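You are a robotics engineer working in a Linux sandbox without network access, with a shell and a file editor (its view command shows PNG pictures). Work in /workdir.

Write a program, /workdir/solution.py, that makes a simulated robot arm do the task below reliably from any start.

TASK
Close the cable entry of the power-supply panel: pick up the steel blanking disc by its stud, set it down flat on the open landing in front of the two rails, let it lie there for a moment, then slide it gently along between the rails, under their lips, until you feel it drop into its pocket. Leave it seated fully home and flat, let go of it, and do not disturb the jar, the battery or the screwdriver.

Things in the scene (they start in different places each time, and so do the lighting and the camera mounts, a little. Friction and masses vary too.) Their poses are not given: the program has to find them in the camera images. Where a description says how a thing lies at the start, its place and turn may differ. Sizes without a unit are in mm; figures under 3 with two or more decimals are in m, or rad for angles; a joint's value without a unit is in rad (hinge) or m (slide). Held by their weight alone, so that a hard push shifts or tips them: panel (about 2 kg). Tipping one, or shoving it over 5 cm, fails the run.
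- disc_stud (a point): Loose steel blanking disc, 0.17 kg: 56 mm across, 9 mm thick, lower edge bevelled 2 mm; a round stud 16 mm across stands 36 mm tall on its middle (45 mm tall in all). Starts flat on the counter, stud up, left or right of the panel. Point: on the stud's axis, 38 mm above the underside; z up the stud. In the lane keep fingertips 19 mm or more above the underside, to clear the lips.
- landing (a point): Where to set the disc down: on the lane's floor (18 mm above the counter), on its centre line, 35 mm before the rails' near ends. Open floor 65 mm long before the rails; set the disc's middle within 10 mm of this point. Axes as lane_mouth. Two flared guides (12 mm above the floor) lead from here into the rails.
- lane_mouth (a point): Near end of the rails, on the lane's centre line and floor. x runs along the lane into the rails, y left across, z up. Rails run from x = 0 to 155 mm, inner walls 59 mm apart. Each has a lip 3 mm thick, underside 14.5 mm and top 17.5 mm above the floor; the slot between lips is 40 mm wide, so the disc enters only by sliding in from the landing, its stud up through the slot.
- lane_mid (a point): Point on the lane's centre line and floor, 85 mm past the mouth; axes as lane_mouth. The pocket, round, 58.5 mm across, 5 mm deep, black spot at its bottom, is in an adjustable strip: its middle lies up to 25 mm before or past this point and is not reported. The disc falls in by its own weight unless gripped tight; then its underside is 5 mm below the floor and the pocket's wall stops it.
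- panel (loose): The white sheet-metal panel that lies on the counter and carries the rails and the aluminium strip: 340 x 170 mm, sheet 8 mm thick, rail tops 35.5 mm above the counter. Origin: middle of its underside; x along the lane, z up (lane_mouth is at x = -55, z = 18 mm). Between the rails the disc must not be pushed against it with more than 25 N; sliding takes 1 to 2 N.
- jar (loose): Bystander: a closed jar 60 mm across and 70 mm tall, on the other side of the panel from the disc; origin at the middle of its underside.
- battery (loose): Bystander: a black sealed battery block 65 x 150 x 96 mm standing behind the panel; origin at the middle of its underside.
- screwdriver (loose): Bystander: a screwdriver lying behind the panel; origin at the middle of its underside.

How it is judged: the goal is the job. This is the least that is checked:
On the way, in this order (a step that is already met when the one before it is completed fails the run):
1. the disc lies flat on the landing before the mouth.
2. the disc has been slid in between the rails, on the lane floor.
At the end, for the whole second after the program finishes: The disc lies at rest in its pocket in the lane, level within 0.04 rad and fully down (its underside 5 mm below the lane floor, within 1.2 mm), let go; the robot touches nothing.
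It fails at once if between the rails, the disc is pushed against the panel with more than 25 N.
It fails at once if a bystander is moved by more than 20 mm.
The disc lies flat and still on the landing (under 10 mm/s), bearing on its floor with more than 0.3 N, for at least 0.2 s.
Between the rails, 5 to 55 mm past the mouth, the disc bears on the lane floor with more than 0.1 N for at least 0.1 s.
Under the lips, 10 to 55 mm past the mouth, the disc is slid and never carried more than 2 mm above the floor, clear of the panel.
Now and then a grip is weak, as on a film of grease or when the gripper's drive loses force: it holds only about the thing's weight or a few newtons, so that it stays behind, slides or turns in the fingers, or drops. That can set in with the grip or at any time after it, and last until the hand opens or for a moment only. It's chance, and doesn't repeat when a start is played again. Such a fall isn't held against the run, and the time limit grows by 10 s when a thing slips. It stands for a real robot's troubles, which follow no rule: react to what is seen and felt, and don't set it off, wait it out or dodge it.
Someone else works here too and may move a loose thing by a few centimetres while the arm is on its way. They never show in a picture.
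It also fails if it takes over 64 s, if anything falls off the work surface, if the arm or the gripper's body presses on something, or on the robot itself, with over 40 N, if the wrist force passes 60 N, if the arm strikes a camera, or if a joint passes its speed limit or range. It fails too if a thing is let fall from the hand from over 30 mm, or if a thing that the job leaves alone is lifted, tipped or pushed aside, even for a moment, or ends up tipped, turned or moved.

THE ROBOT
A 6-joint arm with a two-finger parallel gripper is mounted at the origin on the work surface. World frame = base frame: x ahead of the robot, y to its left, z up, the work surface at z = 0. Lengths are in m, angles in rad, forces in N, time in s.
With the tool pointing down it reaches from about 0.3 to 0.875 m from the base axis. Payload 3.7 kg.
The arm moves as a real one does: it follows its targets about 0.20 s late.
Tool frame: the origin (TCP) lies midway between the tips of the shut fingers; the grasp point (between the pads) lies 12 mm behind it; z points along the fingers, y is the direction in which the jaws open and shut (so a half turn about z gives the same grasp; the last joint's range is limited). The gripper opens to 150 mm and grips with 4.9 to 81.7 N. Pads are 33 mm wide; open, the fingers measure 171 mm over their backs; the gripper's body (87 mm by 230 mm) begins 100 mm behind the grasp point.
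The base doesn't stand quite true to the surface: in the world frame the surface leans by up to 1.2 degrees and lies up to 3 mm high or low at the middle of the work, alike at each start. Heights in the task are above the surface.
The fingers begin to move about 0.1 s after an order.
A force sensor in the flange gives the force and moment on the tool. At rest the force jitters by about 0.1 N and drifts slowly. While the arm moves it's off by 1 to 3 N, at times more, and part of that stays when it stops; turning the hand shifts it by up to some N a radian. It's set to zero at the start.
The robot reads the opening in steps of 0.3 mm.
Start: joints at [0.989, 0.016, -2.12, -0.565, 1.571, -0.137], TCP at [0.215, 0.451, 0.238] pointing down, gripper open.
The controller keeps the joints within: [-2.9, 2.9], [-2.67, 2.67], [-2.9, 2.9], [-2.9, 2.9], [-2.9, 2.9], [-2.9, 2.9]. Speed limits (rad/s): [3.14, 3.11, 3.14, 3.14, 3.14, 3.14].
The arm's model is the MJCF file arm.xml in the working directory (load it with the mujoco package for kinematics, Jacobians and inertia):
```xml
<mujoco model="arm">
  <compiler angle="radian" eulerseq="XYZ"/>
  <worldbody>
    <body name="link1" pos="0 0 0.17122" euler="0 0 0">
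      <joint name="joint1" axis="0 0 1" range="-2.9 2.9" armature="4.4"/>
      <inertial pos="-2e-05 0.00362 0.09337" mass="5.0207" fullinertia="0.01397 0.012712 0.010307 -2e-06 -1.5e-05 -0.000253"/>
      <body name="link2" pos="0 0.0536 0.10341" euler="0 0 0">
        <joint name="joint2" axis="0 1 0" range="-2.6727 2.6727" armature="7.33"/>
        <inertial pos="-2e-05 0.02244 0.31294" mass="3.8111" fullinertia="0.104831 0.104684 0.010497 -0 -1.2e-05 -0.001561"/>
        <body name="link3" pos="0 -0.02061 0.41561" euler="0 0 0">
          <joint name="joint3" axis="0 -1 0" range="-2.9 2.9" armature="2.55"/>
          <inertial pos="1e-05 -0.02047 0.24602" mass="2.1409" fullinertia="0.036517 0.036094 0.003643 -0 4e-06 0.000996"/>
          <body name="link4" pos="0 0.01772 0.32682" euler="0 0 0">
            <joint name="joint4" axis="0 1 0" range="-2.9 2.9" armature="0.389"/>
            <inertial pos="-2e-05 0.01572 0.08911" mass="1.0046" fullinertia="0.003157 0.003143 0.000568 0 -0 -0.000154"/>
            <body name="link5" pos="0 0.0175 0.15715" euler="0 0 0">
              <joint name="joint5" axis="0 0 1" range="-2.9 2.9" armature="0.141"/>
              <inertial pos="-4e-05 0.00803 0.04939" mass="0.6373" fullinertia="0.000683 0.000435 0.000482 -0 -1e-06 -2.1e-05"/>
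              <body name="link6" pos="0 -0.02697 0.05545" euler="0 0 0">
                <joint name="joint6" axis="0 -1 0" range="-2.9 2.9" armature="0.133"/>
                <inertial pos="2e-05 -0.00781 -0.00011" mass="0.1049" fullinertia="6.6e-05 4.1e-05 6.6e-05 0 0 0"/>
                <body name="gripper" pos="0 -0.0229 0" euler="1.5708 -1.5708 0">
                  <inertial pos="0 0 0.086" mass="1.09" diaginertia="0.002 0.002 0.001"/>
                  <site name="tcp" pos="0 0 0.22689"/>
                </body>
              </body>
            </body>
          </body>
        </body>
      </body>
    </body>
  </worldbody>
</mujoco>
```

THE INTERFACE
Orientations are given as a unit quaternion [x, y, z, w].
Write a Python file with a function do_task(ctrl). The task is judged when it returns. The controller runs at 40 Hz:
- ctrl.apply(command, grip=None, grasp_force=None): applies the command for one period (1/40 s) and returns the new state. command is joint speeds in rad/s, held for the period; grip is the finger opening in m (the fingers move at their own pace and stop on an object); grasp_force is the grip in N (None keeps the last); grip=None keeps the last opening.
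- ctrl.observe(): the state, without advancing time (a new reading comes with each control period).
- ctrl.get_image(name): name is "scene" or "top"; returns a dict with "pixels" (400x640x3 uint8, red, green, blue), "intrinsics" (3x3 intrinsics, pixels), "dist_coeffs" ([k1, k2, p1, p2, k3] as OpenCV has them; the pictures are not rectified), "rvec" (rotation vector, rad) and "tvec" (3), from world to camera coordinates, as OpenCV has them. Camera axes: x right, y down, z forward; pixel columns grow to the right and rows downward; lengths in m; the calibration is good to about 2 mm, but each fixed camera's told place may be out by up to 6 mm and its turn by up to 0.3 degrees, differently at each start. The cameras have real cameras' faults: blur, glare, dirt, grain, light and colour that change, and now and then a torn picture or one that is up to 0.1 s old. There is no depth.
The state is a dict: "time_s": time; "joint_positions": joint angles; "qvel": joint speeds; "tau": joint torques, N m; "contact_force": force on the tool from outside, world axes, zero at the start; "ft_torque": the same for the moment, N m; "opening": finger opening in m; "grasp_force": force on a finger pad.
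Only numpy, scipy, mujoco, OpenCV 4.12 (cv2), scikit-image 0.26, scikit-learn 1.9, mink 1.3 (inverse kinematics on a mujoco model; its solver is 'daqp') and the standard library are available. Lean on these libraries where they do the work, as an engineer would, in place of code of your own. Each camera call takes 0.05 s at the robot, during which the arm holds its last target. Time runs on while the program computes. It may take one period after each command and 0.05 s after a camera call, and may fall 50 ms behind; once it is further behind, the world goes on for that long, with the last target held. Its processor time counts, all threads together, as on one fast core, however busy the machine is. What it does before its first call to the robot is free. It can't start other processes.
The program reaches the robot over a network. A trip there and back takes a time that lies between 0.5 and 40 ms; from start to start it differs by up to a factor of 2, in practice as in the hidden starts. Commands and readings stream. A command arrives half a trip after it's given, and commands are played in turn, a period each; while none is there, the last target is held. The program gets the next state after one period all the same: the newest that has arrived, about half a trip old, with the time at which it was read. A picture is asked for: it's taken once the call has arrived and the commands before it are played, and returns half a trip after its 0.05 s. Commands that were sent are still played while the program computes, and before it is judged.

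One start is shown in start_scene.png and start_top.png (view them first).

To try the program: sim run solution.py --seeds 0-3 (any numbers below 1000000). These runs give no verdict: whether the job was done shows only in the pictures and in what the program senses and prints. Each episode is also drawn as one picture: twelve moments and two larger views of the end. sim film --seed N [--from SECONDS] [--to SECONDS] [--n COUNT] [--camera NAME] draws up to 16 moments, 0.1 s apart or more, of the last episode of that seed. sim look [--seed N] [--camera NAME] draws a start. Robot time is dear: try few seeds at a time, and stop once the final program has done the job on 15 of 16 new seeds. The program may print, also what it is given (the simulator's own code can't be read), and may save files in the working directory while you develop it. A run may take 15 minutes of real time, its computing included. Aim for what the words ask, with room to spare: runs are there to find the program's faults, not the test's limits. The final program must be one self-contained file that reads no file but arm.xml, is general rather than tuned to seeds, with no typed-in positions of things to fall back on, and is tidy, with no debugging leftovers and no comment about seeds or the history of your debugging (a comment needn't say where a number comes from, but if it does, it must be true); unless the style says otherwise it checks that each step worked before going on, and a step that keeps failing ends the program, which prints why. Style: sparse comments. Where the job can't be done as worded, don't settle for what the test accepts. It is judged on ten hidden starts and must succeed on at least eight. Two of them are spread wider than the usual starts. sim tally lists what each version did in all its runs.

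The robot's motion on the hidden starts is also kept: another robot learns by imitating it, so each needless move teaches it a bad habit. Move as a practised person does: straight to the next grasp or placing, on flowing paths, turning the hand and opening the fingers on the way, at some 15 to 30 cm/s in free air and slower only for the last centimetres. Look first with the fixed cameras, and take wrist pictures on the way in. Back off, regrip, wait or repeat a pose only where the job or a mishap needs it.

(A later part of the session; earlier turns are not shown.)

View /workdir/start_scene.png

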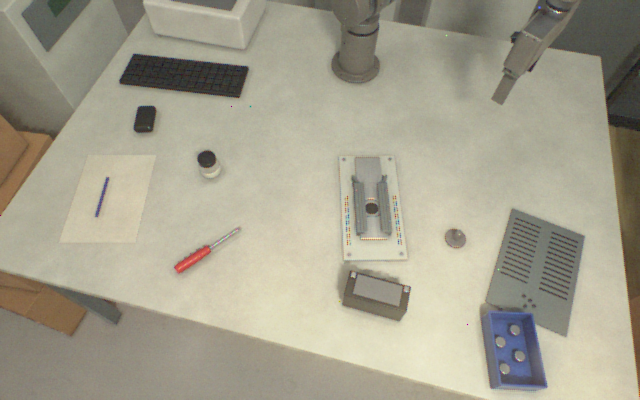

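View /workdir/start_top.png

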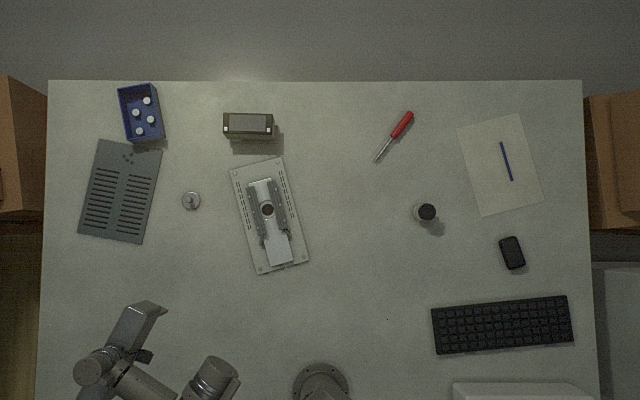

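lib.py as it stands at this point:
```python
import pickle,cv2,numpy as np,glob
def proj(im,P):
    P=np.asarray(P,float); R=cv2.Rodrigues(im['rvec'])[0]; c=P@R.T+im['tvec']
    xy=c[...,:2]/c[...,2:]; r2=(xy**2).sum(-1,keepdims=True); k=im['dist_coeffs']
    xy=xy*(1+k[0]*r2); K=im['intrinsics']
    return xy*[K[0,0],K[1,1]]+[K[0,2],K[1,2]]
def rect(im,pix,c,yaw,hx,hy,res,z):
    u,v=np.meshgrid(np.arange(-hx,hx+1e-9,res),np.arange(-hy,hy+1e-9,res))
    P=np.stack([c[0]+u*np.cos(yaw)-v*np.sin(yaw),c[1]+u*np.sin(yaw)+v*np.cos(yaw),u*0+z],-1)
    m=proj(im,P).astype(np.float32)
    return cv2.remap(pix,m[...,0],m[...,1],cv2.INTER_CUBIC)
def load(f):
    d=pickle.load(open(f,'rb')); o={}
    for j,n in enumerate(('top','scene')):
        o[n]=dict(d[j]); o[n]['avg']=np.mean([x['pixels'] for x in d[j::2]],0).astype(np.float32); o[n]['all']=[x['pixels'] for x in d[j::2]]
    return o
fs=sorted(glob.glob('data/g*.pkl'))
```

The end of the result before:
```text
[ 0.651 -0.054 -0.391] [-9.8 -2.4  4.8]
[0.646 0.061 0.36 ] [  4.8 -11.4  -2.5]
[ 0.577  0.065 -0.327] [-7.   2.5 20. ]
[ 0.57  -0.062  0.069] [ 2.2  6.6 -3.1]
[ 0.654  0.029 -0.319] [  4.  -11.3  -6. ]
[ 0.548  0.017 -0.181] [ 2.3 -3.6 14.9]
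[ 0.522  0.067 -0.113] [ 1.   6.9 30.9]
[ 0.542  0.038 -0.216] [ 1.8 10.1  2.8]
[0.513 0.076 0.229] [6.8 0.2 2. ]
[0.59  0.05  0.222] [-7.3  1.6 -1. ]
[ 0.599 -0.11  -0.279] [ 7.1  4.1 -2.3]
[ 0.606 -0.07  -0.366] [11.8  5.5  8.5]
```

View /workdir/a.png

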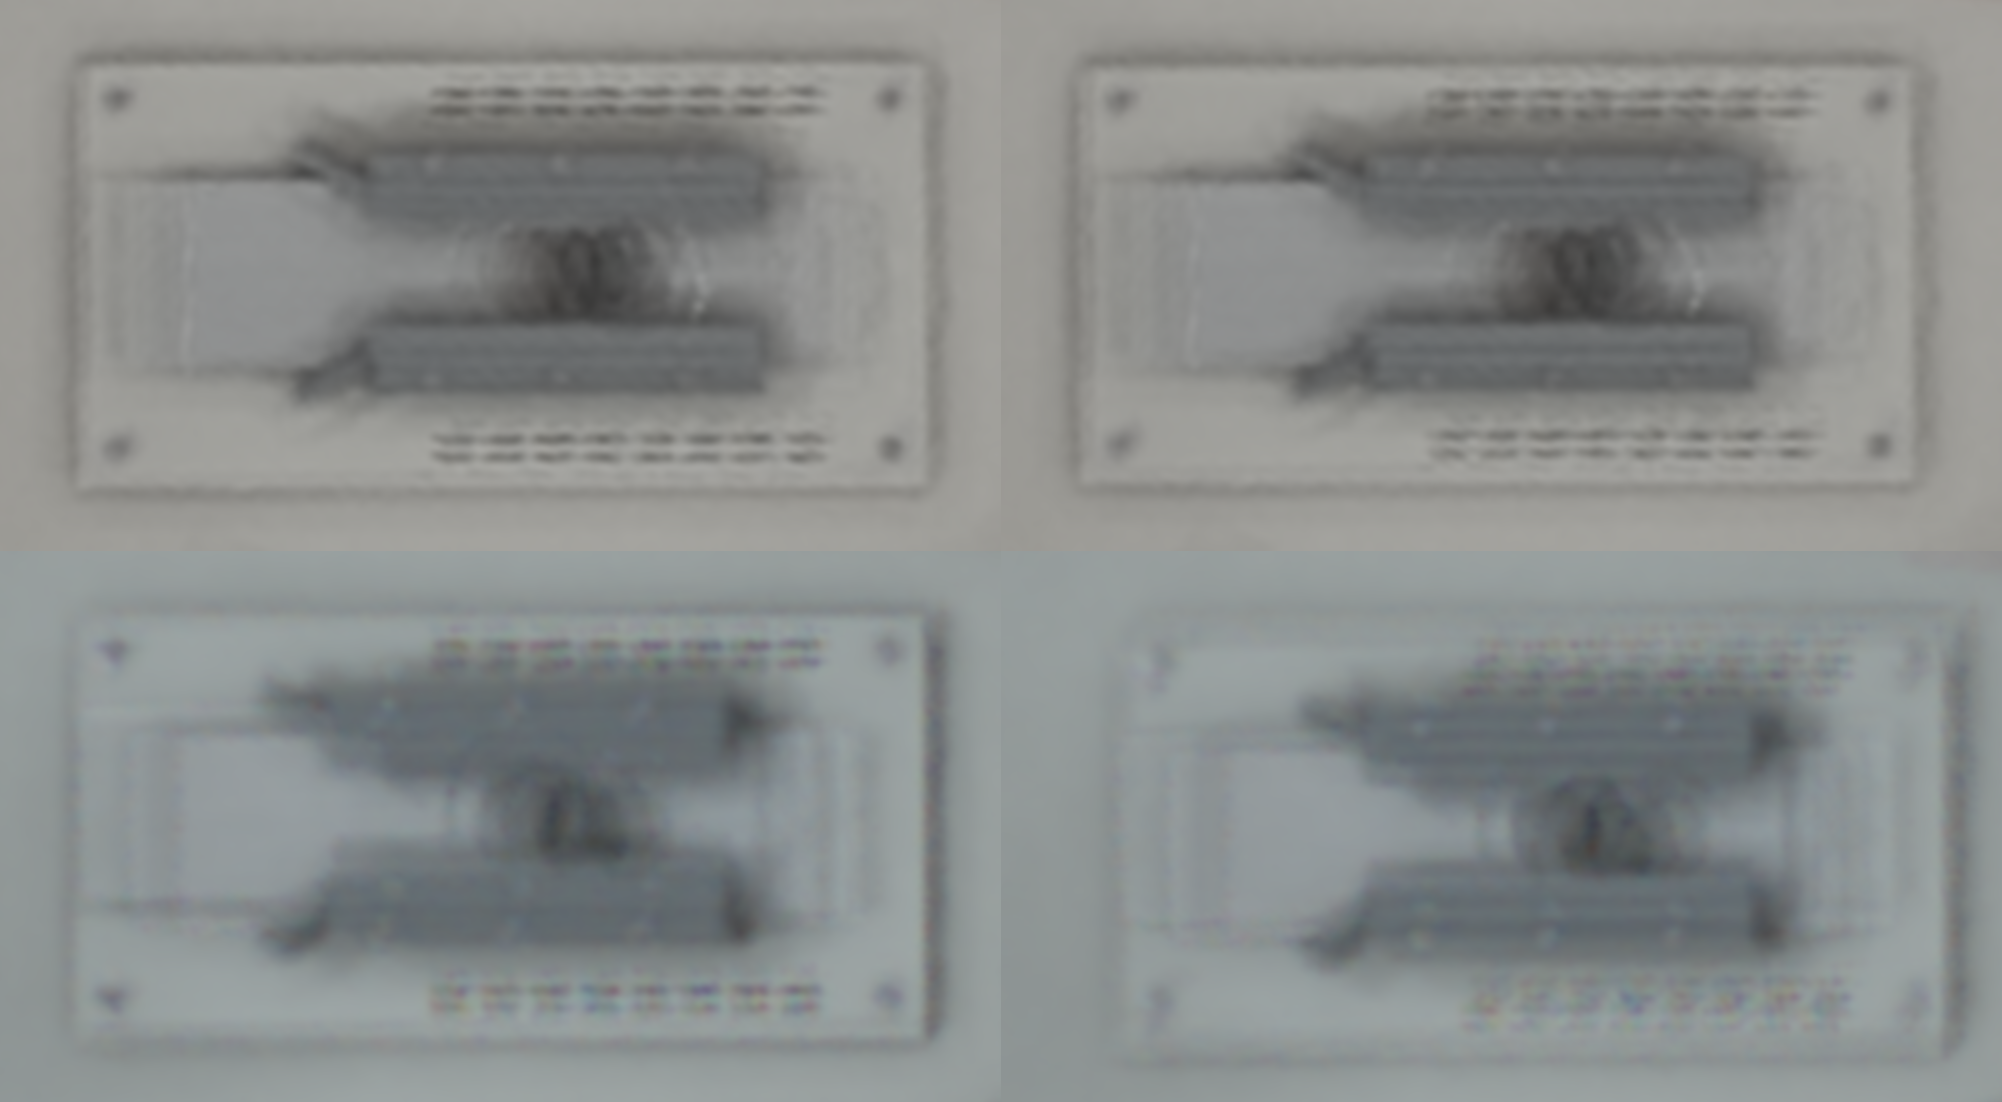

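```bash
cd /workdir; cat > probe.py <<'E'
import numpy as np, mujoco, pickle
from scipy.spatial.transform import Rotation as Ro
m=mujoco.MjModel.from_xml_path('arm.xml'); d=mujoco.MjData(m); DT=.025
def fk(q):
    d.qpos[:]=q; mujoco.mj_kinematics(m,d); mujoco.mj_comPos(m,d); return d.site_xpos[0].copy(),d.site_xmat[0].reshape(3,3).copy()
def ik(q,p,R):
    q=q.copy();J=np.zeros((6,6))
    for _ in range(3):
        a,B=fk(q);mujoco.mj_jacSite(m,d,J[:3],J[3:],0)
        q+=np.linalg.solve(J,np.r_[p-a,Ro.from_matrix(R@B.T).as_rotvec()])
    return q
def do_task(ctrl):
    s=ctrl.observe();q=s['joint_positions'].copy();p,R0=fk(q);print(R0.round(3));L=[]
    R=np.diag([1.,-1,-1]);R=Ro.from_euler('z',np.arctan2(R0[1,0],R0[0,0])).as_matrix()@R
    def step(pn,grip=0.0):
        nonlocal q,p,s
        qn=ik(q,pn,R);s=ctrl.apply((qn-q)/DT,grip=grip,grasp_force=20);q=qn;p=pn
        L.append(np.r_[s['time_s'],p,fk(s['joint_positions'])[0],s['contact_force'],s['opening'],q-s['joint_positions']])
    def go(g,v=.2):
        a=p.copy();n=int(np.linalg.norm(g-a)/v*1.6/DT)+8
        for t in np.arange(1,n+1)/n: step(a+(g-a)*t**3*(10-15*t+6*t*t))
    for x,y in [(.36,.36),(.62,.2),(.36,0),(.36,-.3),(.62,-.38)]:
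        go(np.array([x,y,.11]),.3);go(np.array([x,y,.016]))
        for i in range(14):step(p)
        f0=np.mean([l[9] for l in L[-4:]])
        while s['contact_force'][2]-f0<3 and p[2]>-.02: step(p-[0,0,.008*DT])
        print(x,y,L[-1][1:10].round(4),f0)
        go(np.array([x,y,.11]))
    pickle.dump(np.array(L),open('probe.pkl','wb'))
E
sim run probe.py --seeds 0; python -c "import matplotlib; print(matplotlib.__version__)"
```

```text
seed 0: ran (34.78 s)
  peaks (forces smoothed over 0.04 s; joint_speed as a share of its limit): {'wrist_N': 33.55, 'joint_speed': 0.49}
  printed:
    [[ 0.43   0.903 -0.001]
     [ 0.903 -0.43  -0.001]
     [-0.001 -0.    -1.   ]]
    0.36 0.36 [ 3.60000e-01  3.60000e-01  3.00000e-03  3.60300e-01  3.60200e-01
      5.00000e-03 -5.35400e+00 -4.23130e+00  1.16933e+01] -0.14726975338378673
    0.62 0.2 [ 6.2000e-01  2.0000e-01 -0.0000e+00  6.2030e-01  2.0000e-01  2.0000e-03
     -1.2561e+00 -3.9680e-01  3.8738e+00] 0.45853617886041653
    0.36 0 [ 3.6000e-01  0.0000e+00 -4.2000e-03  3.6030e-01 -0.0000e+00 -2.3000e-03
     -1.5770e+00  2.3250e-01  3.2297e+00] -0.34703199952241626
    0.36 -0.3 [ 3.60000e-01 -3.00000e-01 -1.04000e-02  3.60100e-01 -3.00100e-01
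     -8.40000e-03 -6.49000e+00  5.52680e+00  1.37629e+01] 0.529585980549198
    0.62 -0.38 [ 0.62   -0.38   -0.0118  0.6202 -0.3801 -0.0098 -4.1407  2.711   6.6337] 0.009114160575677543
seed 0 drawn, picture: /workdir/pics/film_13_0.png
1 run
Traceback (most recent call last):
  File "<string>", line 1, in <module>
    import matplotlib; print(matplotlib.__version__)
    ^^^^^^^^^^^^^^^^^
ModuleNotFoundError: No module named 'matplotlib'
```

```bash
cd /workdir; cat > plot.py <<'E'
import cv2,numpy as np
def plot(t,series,fn,W=1700,H=210):
    out=[]
    for name,Y in series:
        Y=np.asarray(Y).reshape(len(t),-1);im=np.full((H,W,3),255,np.uint8);lo,hi=Y.min(),Y.max()+1e-9
        X=60+(t-t[0])/(t[-1]-t[0])*(W-70)
        for k in np.arange(np.ceil(t[0]),t[-1]):
            x=int(60+(k-t[0])/(t[-1]-t[0])*(W-70));cv2.line(im,(x,0),(x,H),(225,)*3);cv2.putText(im,'%d'%k,(x,H-2),0,.35,(0,0,0))
        for v in np.linspace(lo,hi,5):
            y=int(H-12-(v-lo)/(hi-lo)*(H-24));cv2.line(im,(60,y),(W,y),(225,)*3);cv2.putText(im,'%.3g'%v,(0,y+3),0,.4,(0,0,0))
        for j in range(Y.shape[1]): cv2.polylines(im,[np.c_[X,H-12-(Y[:,j]-lo)/(hi-lo)*(H-24)].astype(np.int32)],False,[(0,0,220),(0,150,0),(220,0,0),(0,0,0),(200,0,200),(0,180,200)][j],1,cv2.LINE_AA)
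        cv2.putText(im,name,(70,14),0,.5,(0,0,0));out.append(im)
    cv2.imwrite(fn,np.vstack(out))
E
python -c "
import pickle,numpy as np
from plot import plot
np.set_printoptions(suppress=True,linewidth=200,precision=2)
L=pickle.load(open('probe.pkl','rb'));t=L[:,0]
plot(t,[('p',L[:,4:7]),('err',L[:,1:4]-L[:,4:7]),('F',L[:,7:10].clip(-5,5)),('op',L[:,10])],'a.png')
i=np.argmax(L[:,9]>3)
print(np.c_[t,L[:,[3,6]]*1e3,L[:,7:10]][i-6:i+22])
print(np.c_[t,L[:,10]*1e3][:50:2].T)
for lag in range(5,11): print(lag,np.abs(L[:-lag,1:4]-L[lag:,4:7]).max(0)*1e3)
P=[];on=False
for i in range(len(L)):
    if L[i,9]>2.5 and L[i,6]<.01 and L[i-1,3]>L[i,3] and L[i-1,9]<=2.5:P.append(L[i-1,4:7])
P=np.array(P);A=np.c_[np.ones(len(P)),P[:,:2]];c=np.linalg.lstsq(A,P[:,2],rcond=None)[0];print(c*1e3,(A@c-P[:,2])*1e3)
"
```

View /workdir/a.png

View /workdir/pics/film_13_0.png

```text
[[  4.1    4.2    6.12  -0.48   0.21   0.09]
 [  4.12   4.     5.92  -0.34   0.09   0.18]
 [  4.15   3.8    5.72  -0.56   0.65   0.22]
 [  4.17   3.6    5.52  -0.37   0.44   0.21]
 [  4.2    3.4    5.32  -0.28   0.49   0.35]
 [  4.22   3.2    5.12  -0.01   0.13   0.44]
 [  4.25   3.     5.02  -5.35  -4.23  11.69]
 [  4.28   3.01   4.98  -9.29  -7.69  19.16]
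 [  4.3    3.11   4.98  -8.98  -7.39  19.33]
 [  4.33   3.35   4.97  -9.66  -7.83  19.94]
 [  4.35   3.8    4.95 -11.45  -9.66  24.04]
 [  4.38   4.5    4.94 -12.79 -10.63  26.94]
 [  4.4    5.49   4.93 -13.1  -10.54  27.21]
 [  4.42   6.8    4.94 -11.75  -9.61  25.12]
 [  4.45   8.44   4.94 -11.52  -9.35  24.92]
 [  4.47  10.43   4.95 -10.92  -8.63  22.93]
 [  4.5   12.78   4.99  -6.12  -5.03  13.63]
 [  4.53  15.46   5.08   1.47   1.81   2.18]
 [  4.55  18.48   5.17   0.07   0.74  -0.53]
 [  4.58  21.82   5.42  -0.15   0.39  -1.21]
 [  4.6   25.46   6.02   0.06   0.45  -1.  ]
 [  4.62  29.36   7.05  -0.39  -0.29  -1.24]
 [  4.65  33.5    8.57  -0.12   0.07  -1.64]
 [  4.67  37.85  10.56  -0.46  -0.03  -1.56]
 [  4.7   42.36  12.98  -0.53  -0.15  -0.66]
 [  4.72  47.    15.76  -0.12   0.23  -1.17]
 [  4.75  51.73  18.84  -0.4   -0.89  -0.68]
 [  4.78  56.5   22.19  -0.71  -0.75  -0.8 ]]
[[  0.03   0.07   0.12   0.17   0.23   0.28   0.33   0.38   0.42   0.47   0.53   0.57   0.62   0.68   0.72   0.78   0.82   0.88   0.93   0.97   1.02   1.07   1.12   1.18   1.23]
 [149.95 149.95 149.38 143.99 136.32 128.08 119.28 110.48 101.67  92.87  84.06  74.98  66.17  57.37  48.56  39.76  30.96  21.87  13.06   5.11   1.7    0.57   0.57   0.57   0.57]]
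5 [21.88 23.31 16.07]
6 [14.66 15.67 11.28]
7 [7.55 8.14 6.46]
8 [2.99 2.31 1.95]
9 [7.9  8.29 5.9 ]
10 [14.98 15.75 10.72]
[-2.59  1.11 20.4 ] [ 0.03 -0.01 -0.05  0.02  0.01]
```

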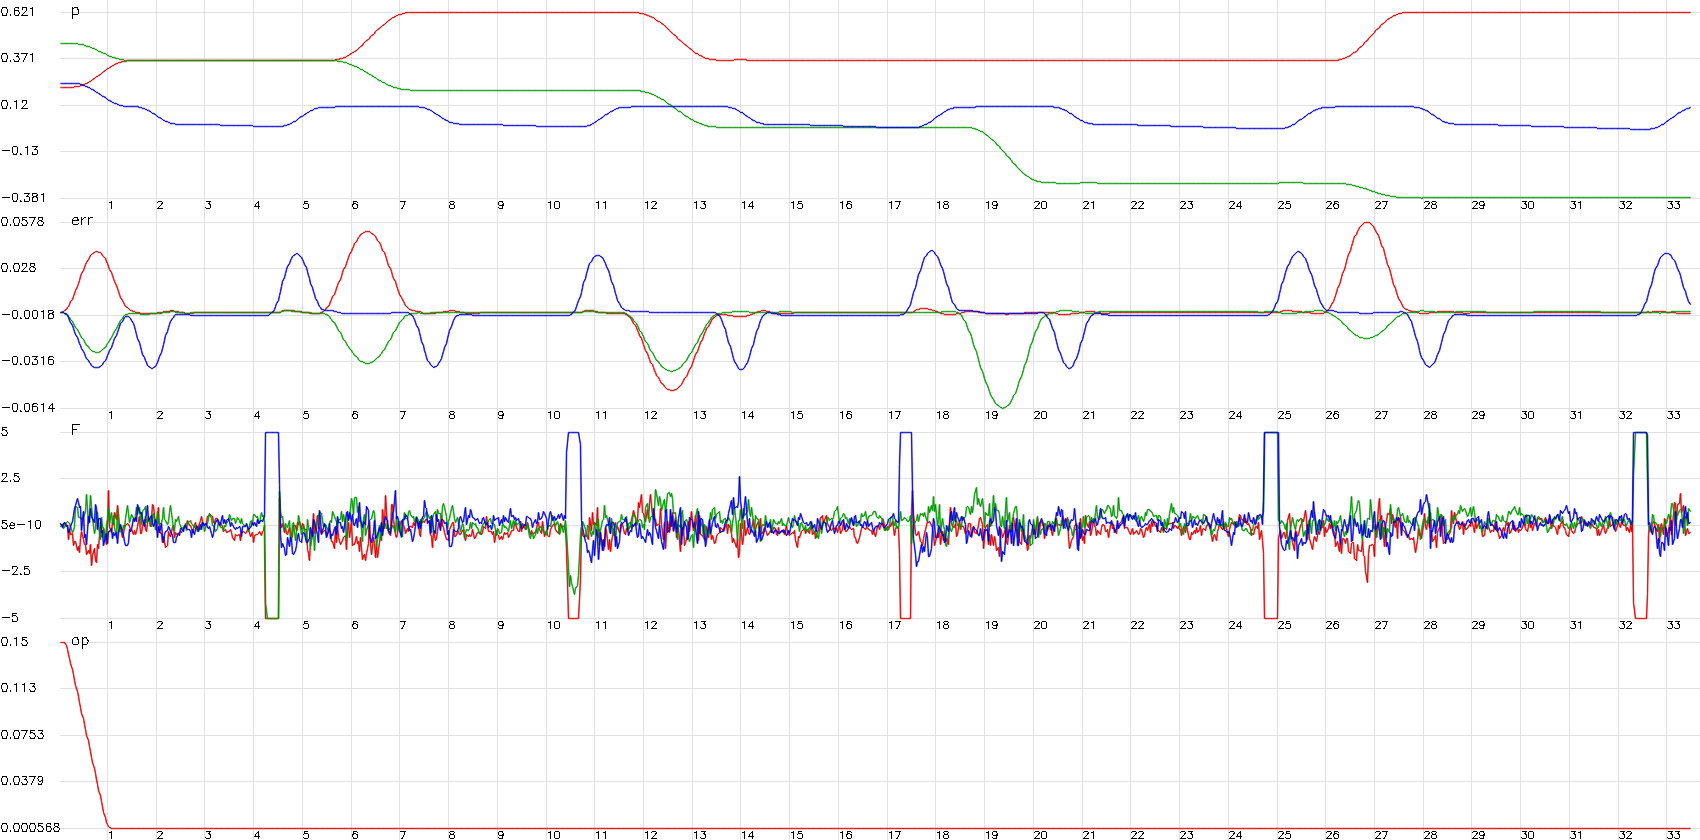

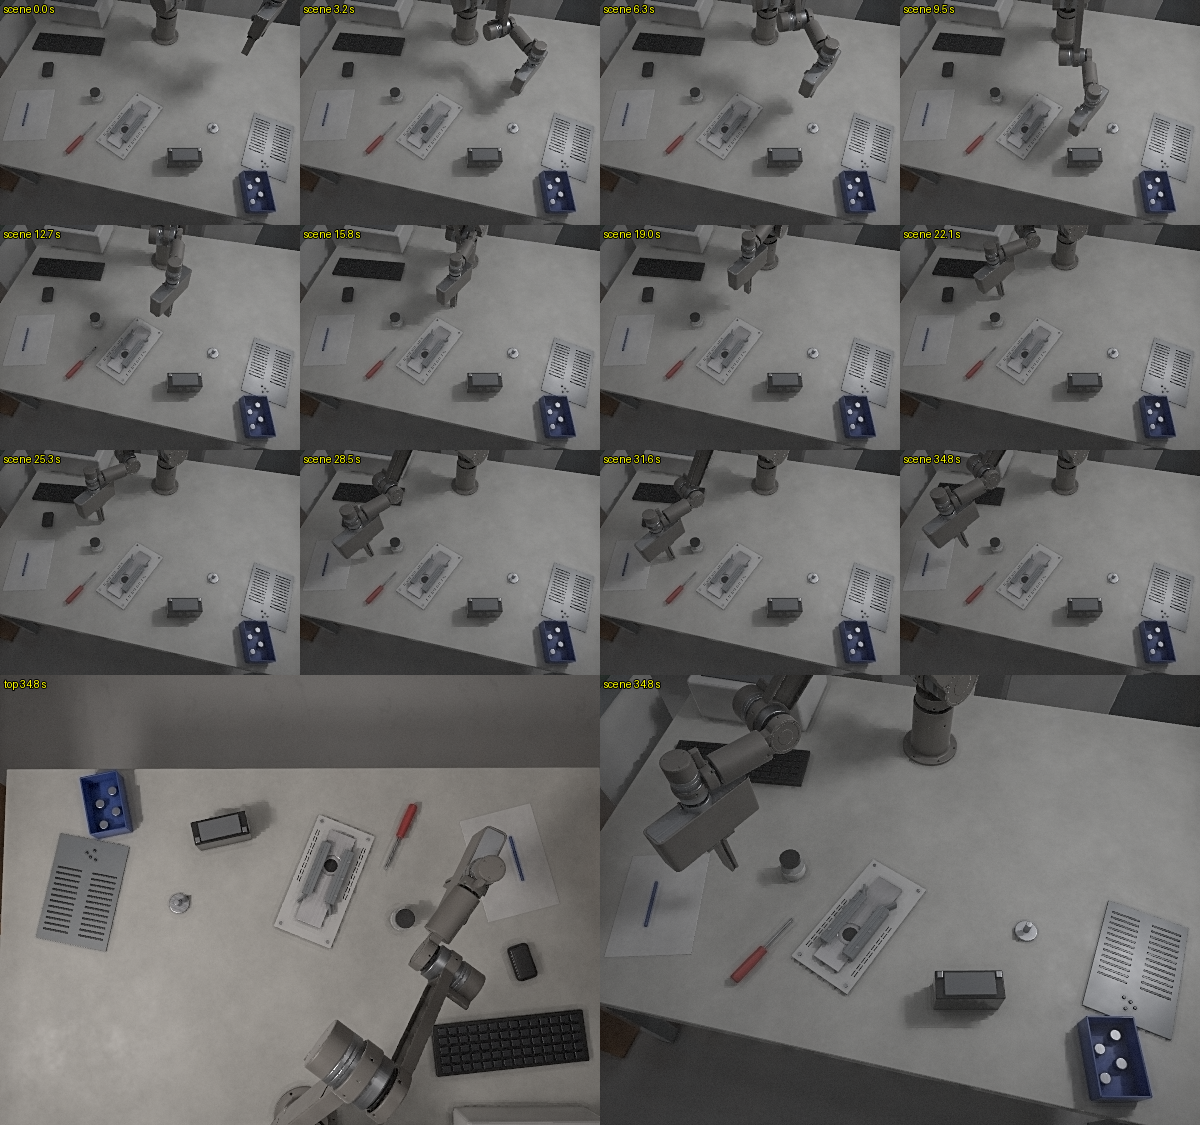

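```bash
cd /workdir; cat > head.py <<'E'
"""Seat the blanking disc in the pocket of the power-supply panel.

The jaws close along the lane. After the set-down they open a little and push the stud loosely, so
the guides centre the disc and it falls into the pocket by its own weight.
Poses are in the counter frame: z = 0 on the work surface, z along its normal.
"""
import cv2
import mujoco
import numpy as np
from scipy.spatial.transform import Rotation

cv2.setNumThreads(1)

DT = 0.025
LAG = 0.225

# The surface in the base frame, measured by touch: z = -0.0026 + 0.0011 x + 0.0204 y.
COUNTER_R = Rotation.from_rotvec([0.0204, -0.0011, 0.0]).as_matrix()
COUNTER_P = np.array([0.0, 0.0, -0.0026])

DISC_R, DISC_TOP, STUD_R, STUD_TOP = 0.028, 0.009, 0.008, 0.045
PANEL_HALF = np.array([0.170, 0.085])
SHEET_Z, FLOOR_Z, RAIL_Z, SPOT_Z, SPOT_R = 0.008, 0.018, 0.0355, 0.013, 0.018
LANDING_X, MOUTH_X, MID_X = -0.090, -0.055, 0.030
LID_R, LID_Z = 0.027, 0.070
REACH = (0.30, 0.875)


class Failure(Exception):
    pass


def heading(yaw):
    return np.array([np.cos(yaw), np.sin(yaw)])


def to_panel(pose, xy):
    c, s = heading(pose[2])
    return (xy - pose[:2]) @ np.array([[c, -s], [s, c]])


E
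cat > vis.py <<'E'
# ---------------------------------------------------------------- vision

class View:
    """Pictures from one camera, resampled onto planes parallel to the counter."""

    def __init__(self, shots):
        shot = shots[0]
        grey = [cv2.cvtColor(s["pixels"], cv2.COLOR_RGB2GRAY).astype(np.float32) for s in shots]
        if len(grey) == 3:
            a, b, c = grey
            grey = [np.maximum(np.minimum(a, b), np.minimum(np.maximum(a, b), c))]
        self.grey = np.log(grey[0] + 8)
        rot = cv2.Rodrigues(shot["rvec"])[0]
        self.rot = (rot @ COUNTER_R).astype(np.float32)
        self.shift = (rot @ COUNTER_P + np.ravel(shot["tvec"])).astype(np.float32)
        self.eye = -self.rot.T @ self.shift
        self.matrix = shot["intrinsics"].astype(np.float32)
        self.dist = shot["dist_coeffs"].astype(np.float32)

    def plane(self, corner, size, cell, z):
        """Rows run along y and columns along x, from the corner."""
        grid = np.c_[self.rot[:, :2] * cell, self.rot @ [*corner, z] + self.shift]
        u, v = cv2.initUndistortRectifyMap(self.matrix, self.dist, np.linalg.inv(grid), np.eye(3),
                                           size, cv2.CV_32FC1)
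        return cv2.remap(self.grey, u, v, cv2.INTER_CUBIC, borderMode=cv2.BORDER_REPLICATE)


class Patch:
    """Contrast-normalised edge and darkness maps of a rectangle of the counter, at height z."""

    def __init__(self, view, centre, half, z, cell=0.002, blur=0.002):
        self.eye, self.z, self.cell = view.eye, z, cell
        self.corner = np.asarray(centre) - half
        size = tuple(int(n) for n in 2 * np.broadcast_to(half, 2) / cell + 1)
        self.grey = cv2.GaussianBlur(view.plane(self.corner, size, cell, z), (0, 0), blur / cell)
        gx, gy = cv2.Sobel(self.grey, -1, 1, 0), cv2.Sobel(self.grey, -1, 0, 1)
        power = gx * gx + gy * gy
        power += max(6 * np.median(power[::3, ::3]), (12 * cell) ** 2)
        # Doubled gradient angle: an edge counts the same whichever side of it is brighter.
        self.edge = cv2.merge([(gx * gx - gy * gy) / power, 2 * gx * gy / power])

    def darkness(self, scale):
        dark = cv2.GaussianBlur(self.grey, (0, 0), scale / self.cell) - self.grey
        return dark / np.sqrt(dark * dark + max(9 * np.median(dark[::3, ::3] ** 2), 0.02 ** 2))

    def sample(self, image, x, y, z):
        k = (self.eye[2] - self.z) / (self.eye[2] - z)
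        u = (self.eye[0] + (x - self.eye[0]) * k - self.corner[0]) / self.cell
        v = (self.eye[1] + (y - self.eye[1]) * k - self.corner[1]) / self.cell
        return cv2.remap(image, u.astype(np.float32), v.astype(np.float32), cv2.INTER_LINEAR)

    def offsets(self, reach):
        n = int(reach / self.cell) + 2
        return np.meshgrid(*[np.arange(-n, n + 1, dtype=np.float32) * self.cell] * 2)

    def rings(self, radius):
        """How well a circle fits at each cell, at most 1."""
        x, y = self.offsets(radius + 0.003)
        angle = 2 * np.arctan2(y, x)
        weight = np.exp(-0.5 * ((np.hypot(x, y) - radius) / 0.0012) ** 2)
        weight /= weight.sum()
        return (cv2.filter2D(self.edge[..., 0], -1, weight * np.cos(angle))
                + cv2.filter2D(self.edge[..., 1], -1, weight * np.sin(angle)))

    def spots(self):
        r = np.hypot(*self.offsets(1.4 * SPOT_R))
        inside, around = r < 0.85 * SPOT_R, (r > 1.1 * SPOT_R) & (r < 1.4 * SPOT_R)
        contrast = cv2.filter2D(self.grey, -1, around / around.sum() - inside / inside.sum())
        return self.rings(SPOT_R) + np.tanh(2 * contrast)

    def cells(self):
        rows, cols = self.grey.shape
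        return self.corner + self.cell * np.stack(np.meshgrid(np.arange(cols), np.arange(rows)), -1)

    def peaks(self, score, count=1, apart=0.03):
        score, found = score.astype(np.float32), []
        for _ in range(count):
            _, best, _, at = cv2.minMaxLoc(score)
            found.append((self.corner + self.cell * np.array(at), best))
            cv2.circle(score, at, int(apart / self.cell), -9, -1)
        return found


def panel_model():
    """Points (x, y, z, direction) on the panel's edges, and points (x, y, z) on its markings."""
    def line(x0, y0, x1, y1, z):
        n = max(int(np.hypot(x1 - x0, y1 - y0) / 0.012), 3)
        t = (np.arange(n) + 0.5) / n
        return [(x0 + (x1 - x0) * k, y0 + (y1 - y0) * k, z, np.arctan2(y1 - y0, x1 - x0)) for k in t]

    hx, hy = PANEL_HALF
    edges, vents, screws = [], [], []
    for s in (-1, 1):
        edges += line(-hx, s * hy, hx, s * hy, 0.006) + line(s * hx, -hy, s * hx, hy, 0.006)
        edges += line(MOUTH_X, s * 0.020, 0.100, s * 0.020, RAIL_Z)
        edges += line(MOUTH_X, s * 0.048, 0.100, s * 0.048, RAIL_Z)
        edges += line(-0.125, s * 0.039, -0.085, s * 0.039, FLOOR_Z)
        vents += [(x + dx, s * y, SHEET_Z) for x in np.linspace(-0.020, 0.120, 8)
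                  for dx in (-0.004, 0.004) for y in (0.0665, 0.073)]
        screws += [(x, s * 0.070, SHEET_Z + 0.001) for x in (-0.155, 0.155)]
    return [np.array(points, np.float32) for points in (edges, vents, screws)]


class PanelFit:
    EDGES, VENTS, SCREWS = panel_model()

    def __init__(self, view, centre, half, cell=0.002, blur=0.002):
        self.patch = Patch(view, centre, half, SPOT_Z, cell, blur)
        self.dark = self.patch.darkness(0.008)

    def score(self, poses):
        x, y, yaw = np.asarray(poses, np.float32).T[:, :, None]
        c, s = np.cos(yaw), np.sin(yaw)

        def at(image, p):
            return self.patch.sample(image, x + c * p[:, 0] - s * p[:, 1],
                                     y + s * p[:, 0] + c * p[:, 1], p[:, 2])

        edge, angle = at(self.patch.edge, self.EDGES), 2 * (yaw + self.EDGES[:, 3])
        edges = -(edge[..., 0] * np.cos(angle) + edge[..., 1] * np.sin(angle)).mean(1)
        return (0.5 * edges + 0.3 * at(self.dark, self.VENTS).mean(1)
                + 0.2 * np.abs(at(self.dark, self.SCREWS)).mean(1))

    def best(self, poses):
        score = self.score(poses)
        return poses[score.argmax()], score.max()

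    def refine(self, pose, steps=(0.003, 0.001, 0.0004)):
        stencil = np.mgrid[-2:3, -2:3, -2:3].reshape(3, -1).T * [1, 1, 6]
        for step in steps:
            pose, score = self.best(pose + step * stencil)
        return pose, score


def poses_around(spot, yaws):
    """Panel poses that have the pocket at the spot."""
    yaw, along = (g.ravel() for g in np.meshgrid(yaws, MID_X + np.linspace(-0.027, 0.027, 13)))
    return np.c_[spot - along[:, None] * heading(yaw).T, yaw]


def search_panel(view, centre, half, yaws, count):
    fit = PanelFit(view, centre, half, cell=0.003, blur=0.003)
    spots = fit.patch.peaks(fit.patch.spots(), count)
    return max((fit.best(poses_around(spot, yaws)) for spot, _ in spots), key=lambda f: f[1])[0]


def measure_panel(view, guess, steps=(0.003, 0.001, 0.0004)):
    return PanelFit(view, guess[:2], 0.21).refine(guess, steps)


def measure_pocket(view, pose):
    """The pocket's place along the panel, and how clearly it is seen."""
    patch = Patch(view, pose[:2] + MID_X * heading(pose[2]), 0.06, SPOT_Z, cell=0.001)
    local = to_panel(pose, patch.cells())
    lane = (np.abs(local[..., 0] - MID_X) < 0.03) & (np.abs(local[..., 1]) < 0.005)
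    spot, score = patch.peaks(np.where(lane, patch.spots(), -9))[0]
    return to_panel(pose, spot)[0], score


def disc_map(view, centre, half, base, cell):
    rim = Patch(view, centre, half, base + DISC_TOP - 0.002, cell)
    stud = Patch(view, centre, half, base + STUD_TOP, cell)
    return rim, rim.rings(DISC_R) + 0.3 * stud.rings(STUD_R)


def measure_disc(view, guess, within, base=0.0):
    patch, score = disc_map(view, guess, within + 0.04, base, 0.001 if within < 0.03 else 0.002)
    near = np.linalg.norm(patch.cells() - guess, axis=-1) < within
    return patch.peaks(np.where(near, score, -9))[0]


def search_disc(views, biases, pose):
    """The circle beside the panel on which the cameras agree at the disc's height, not the lid's."""
    half, cell = np.array([0.28, 0.56]), 0.0025
    slack = np.ones((3, 3), np.uint8)
    centre = np.array([pose[0], pose[1]]) - [0.04, 0]
    discs, lids = [], []
    for name, view in views.items():
        patch, score = disc_map(view, centre - biases[name][:2], half, 0.0, cell)
        lid = Patch(view, centre - biases[name][:2], half, LID_Z, cell).rings(LID_R)
        discs.append(cv2.dilate(score, slack))
        lids.append(cv2.dilate(lid, slack))
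    patch.corner = centre - half
    cells = patch.cells()
    disc, lid = (np.mean(maps, 0) + np.min(maps, 0) for maps in (discs, lids))
    radius = np.linalg.norm(cells, axis=-1)
    free = (np.abs(to_panel(pose, cells)) > PANEL_HALF + 0.015).any(-1)
    free &= (radius > REACH[0]) & (radius < REACH[1])
    lid_near = cv2.dilate(lid, np.ones((15, 15), np.uint8))
    return patch.peaks(np.where(free, disc - np.maximum(lid_near - 0.7 * disc, 0), -9), 3)


E
cat > tv.py <<'E'
import pickle,glob,time,sys
exec(open('head.py').read()+open('vis.py').read())
np.set_printoptions(suppress=True,precision=3,linewidth=200)
tiles=[]
for f in sorted(glob.glob('data/g*.pkl')):
    d=pickle.load(open(f,'rb'));t=time.process_time()
    V={'top':View(d[0:6:2]),'scene':View(d[1:6:2])}
    G={n:search_panel(V[n],(.58,0),np.array([.36,.42]),np.arange(-1.2,1.2,.04),4) for n in V}
    M={n:measure_panel(V[n],G[n]) for n in V};t1=time.process_time()
    pose=np.mean([M[n][0] for n in V],0);B={n:pose-M[n][0] for n in V}
    K={n:measure_pocket(V[n],M[n][0]) for n in V}
    c=search_disc(V,B,pose)
    D={n:measure_disc(V[n],c[0][0]-B[n][:2],.012) for n in V}
    print(f[5:8],pose,(B['top']*2e3).round(1),np.array([M[n][1] for n in V]),'pk',np.array([K[n] for n in V]).T.ravel(),'disc',c[0][0],np.array([x[1] for x in c]),np.array([D[n][1] for n in V]),((D['scene'][0]+B['scene'][:2]-D['top'][0]-B['top'][:2])*1e3).round(1),'%.2f %.2f'%(t1-t,time.process_time()-t1))
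    T=[]
    for n in V:
        g=V[n].plane(D[n][0]-.05,(200,200),.0005,.009);g=cv2.cvtColor(cv2.normalize(g,None,0,255,cv2.NORM_MINMAX).astype(np.uint8),cv2.COLOR_GRAY2BGR);cv2.circle(g,(100,100),56,(0,0,255));T.append(g)
    tiles.append(np.hstack(T))
while len(tiles)%4:tiles.append(tiles[0]*0)
cv2.imwrite('a.png',np.vstack([np.hstack(tiles[i:i+4]) for i in range(0,len(tiles),4)]))
E
OMP_NUM_THREADS=1 python tv.py
```

View /workdir/a.png

```text
g00 [ 0.646 -0.056 -0.391] [-12.7  -2.2   6. ] [0.888 0.783] pk [0.046 0.046 1.833 1.694] disc [0.584 0.352] [1.355 0.921 0.886] [0.686 0.729] [-1.  1.] 0.12 0.12
g01 [0.65  0.056 0.356] [ 8.  -9.8  1.2] [0.864 0.772] pk [0.02  0.021 1.718 1.624] disc [ 0.465 -0.326] [1.621 0.681 0.613] [0.667 0.861] [5. 3.] 0.12 0.14
g02 [ 0.574  0.068 -0.328] [-8.   5.   3.6] [0.901 0.832] pk [0.034 0.035 1.818 1.62 ] disc [ 0.517 -0.247] [1.689 0.886 0.728] [0.749 0.765] [-1.  2.] 0.13 0.13
g03 [ 0.57  -0.058  0.063] [-0.1  4.6  2.4] [0.824 0.824] pk [0.009 0.01  1.784 1.693] disc [0.492 0.359] [1.525 0.795 0.755] [0.653 0.977] [ 3. -4.] 0.10 0.14
g04 [ 0.658  0.021 -0.335] [ 0.1  1.1 13.6] [0.839 0.757] pk [0.035 0.036 1.774 1.385] disc [0.485 0.426] [1.614 1.048 0.888] [0.967 0.59 ] [0. 4.] 0.09 0.10
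g05 [ 0.552  0.015 -0.173] [-0.8 -3.6  6. ] [0.816 0.735] pk [0.007 0.008 1.731 1.678] disc [0.427 0.387] [1.477 1.016 0.933] [0.807 0.704] [-5. -2.] 0.09 0.12
g06 [ 0.521  0.075 -0.097] [3.6 4.  2.4] [0.683 0.778] pk [0.053 0.054 1.879 1.726] disc [ 0.451 -0.312] [1.343 0.836 0.736] [0.619 0.689] [2. 1.] 0.12 0.12
g07 [ 0.545  0.039 -0.219] [-5.4  4.9 -1.2] [0.827 0.823] pk [0.02  0.02  1.777 1.697] disc [ 0.49  -0.211] [1.962 1.033 1.018] [0.895 0.981] [3. 3.] 0.13 0.12
g08 [0.522 0.072 0.22 ] [  6.    1.  -16.8] [0.794 0.626] pk [0.048 0.049 1.818 1.777] disc [0.475 0.265] [1.512 1.089 1.045] [0.712 0.697] [ 5. -5.] 0.12 0.13
g09 [0.586 0.05  0.22 ] [-9.7  2.5  4. ] [0.823 0.853] pk [0.041 0.041 1.737 1.729] disc [ 0.551 -0.28 ] [1.505 1.192 0.723] [0.732 0.705] [ 5. -2.] 0.10 0.14
g10 [ 0.602 -0.109 -0.284] [3.4 3.6 0. ] [0.86  0.812] pk [0.031 0.031 1.851 1.566] disc [0.409 0.339] [1.42  1.001 0.939] [0.703 0.633] [-4. -1.] 0.12 0.14
g11 [ 0.611 -0.07  -0.374] [ 4. -3.  0.] [0.557 0.753] pk [0.014 0.012 1.512 1.336] disc [0.484 0.342] [1.468 1.023 0.93 ] [0.719 0.608] [-2.  1.] 0.11 0.13
```

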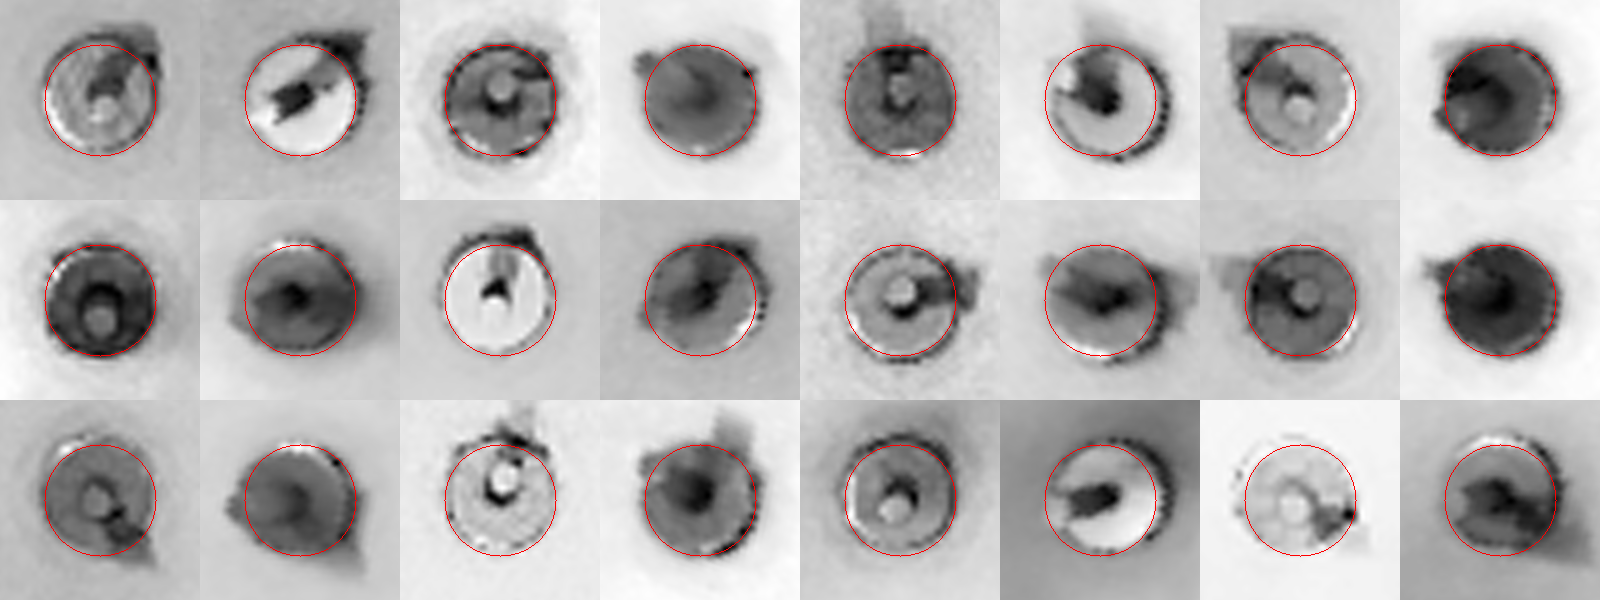

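```bash
cd /workdir; cat > tv2.py <<'E'
import pickle,glob,time,sys
exec(open('head.py').read()+open('vis.py').read())
tiles=[]
for f in sorted(glob.glob('data/g*.pkl'))[-12:]:
    d=pickle.load(open(f,'rb'))
    V={'top':View(d[0:6:2]),'scene':View(d[1:6:2])}
    G={n:search_panel(V[n],(.58,0),np.array([.36,.42]),np.arange(-1.2,1.2,.04),4) for n in V}
    M={n:measure_panel(V[n],G[n]) for n in V}
    pose=np.mean([M[n][0] for n in V],0);B={n:pose-M[n][0] for n in V}
    T=[]
    for c,s in search_disc(V,B,pose):
      for n in V:
        g=V[n].plane(c-B[n][:2]-.07,(140,140),.001,.009);g=cv2.cvtColor(cv2.normalize(g,None,0,255,cv2.NORM_MINMAX).astype(np.uint8),cv2.COLOR_GRAY2BGR);cv2.circle(g,(70,70),28,(0,0,255));cv2.putText(g,'%.2f'%s,(0,14),0,.5,(0,0,255),2);T.append(g)
    tiles.append(np.hstack(T))
cv2.imwrite('a.png',np.vstack([np.hstack(tiles[i:i+2]) for i in range(0,len(tiles),2)]))
E
python tv2.py
```

View /workdir/a.png

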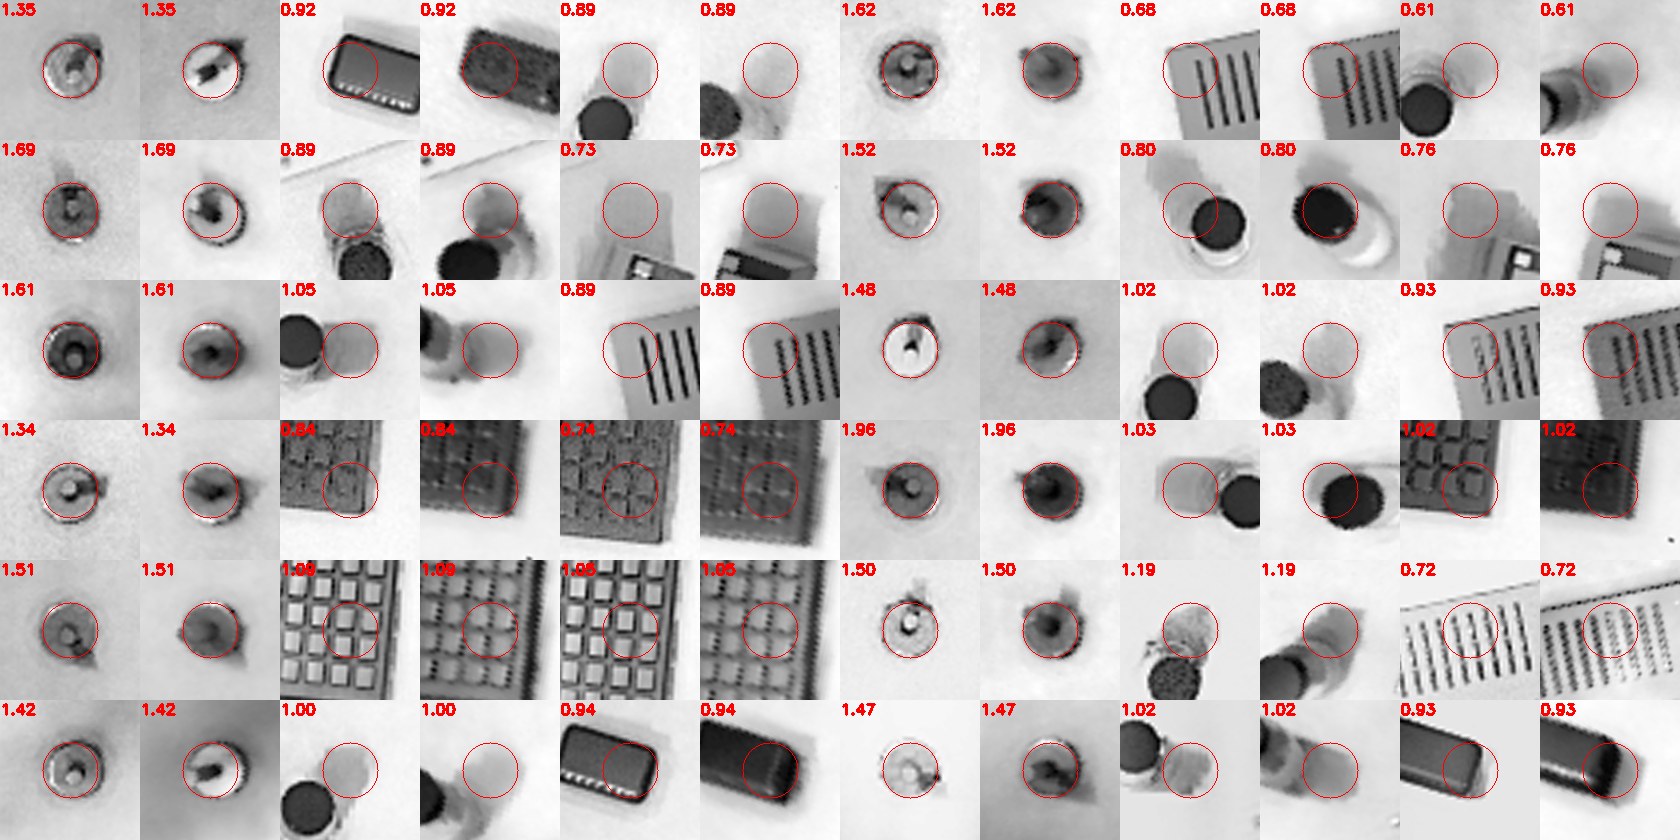

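```bash
cd /workdir; python - <<'E'
s=open('vis.py').read()
s=s.replace('''    def spots(self):''','''    def busy(self, inner, outer):
        """The share of an annulus that is taken up by edges."""
        r = np.hypot(*self.offsets(outer))
        ring = ((r >= inner) & (r < outer)).astype(np.float32)
        return cv2.filter2D((self.edge ** 2).sum(-1), -1, ring / ring.sum())

    def spots(self):''')
s=s.replace('''    return rim, rim.rings(DISC_R) + 0.3 * stud.rings(STUD_R)''','''    return rim, rim.rings(DISC_R) + 0.2 * stud.rings(STUD_R) + 0.3 * rim.busy(0, 0.016)''')
s=s.replace("discs.append(cv2.dilate(score, slack))","discs.append(cv2.dilate(score, slack) - patch.busy(0.042, 0.056))")
open('vis.py','w').write(s)
E
OMP_NUM_THREADS=1 python tv.py | sed 's/.*disc//'
```

```text
 [0.586 0.352] [1.622 0.362 0.329] [0.848 0.913] [-2.  1.] 0.11 0.18
 [ 0.465 -0.326] [1.711 0.549 0.246] [0.76  0.937] [4. 3.] 0.10 0.12
 [ 0.522 -0.247] [1.822 0.463 0.237] [0.846 0.926] [-1.  1.] 0.08 0.20
 [0.492 0.354] [1.786 0.617 0.559] [0.851 1.007] [ 9. -1.] 0.13 0.21
 [0.49  0.428] [1.593 0.53  0.364] [1.021 0.679] [0. 4.] 0.10 0.20
 [0.427 0.387] [1.77  0.609 0.549] [0.965 0.861] [-6. -2.] 0.11 0.20
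 [ 0.456 -0.31 ] [1.633 0.365 0.149] [0.774 0.806] [0. 1.] 0.12 0.20
 [ 0.49  -0.208] [2.037 0.694 0.337] [1.022 1.022] [3. 2.] 0.12 0.20
 [0.477 0.265] [1.565 0.596 0.304] [0.845 0.761] [ 4. -5.] 0.15 0.18
 [ 0.554 -0.285] [1.642 0.991 0.577] [0.908 0.814] [ 6. -2.] 0.12 0.20
 [0.412 0.339] [1.389 0.696 0.407] [0.798 0.801] [-4.  0.] 0.13 0.17
 [0.486 0.342] [1.678 0.724 0.58 ] [0.973 0.732] [-2.  2.] 0.13 0.18
```

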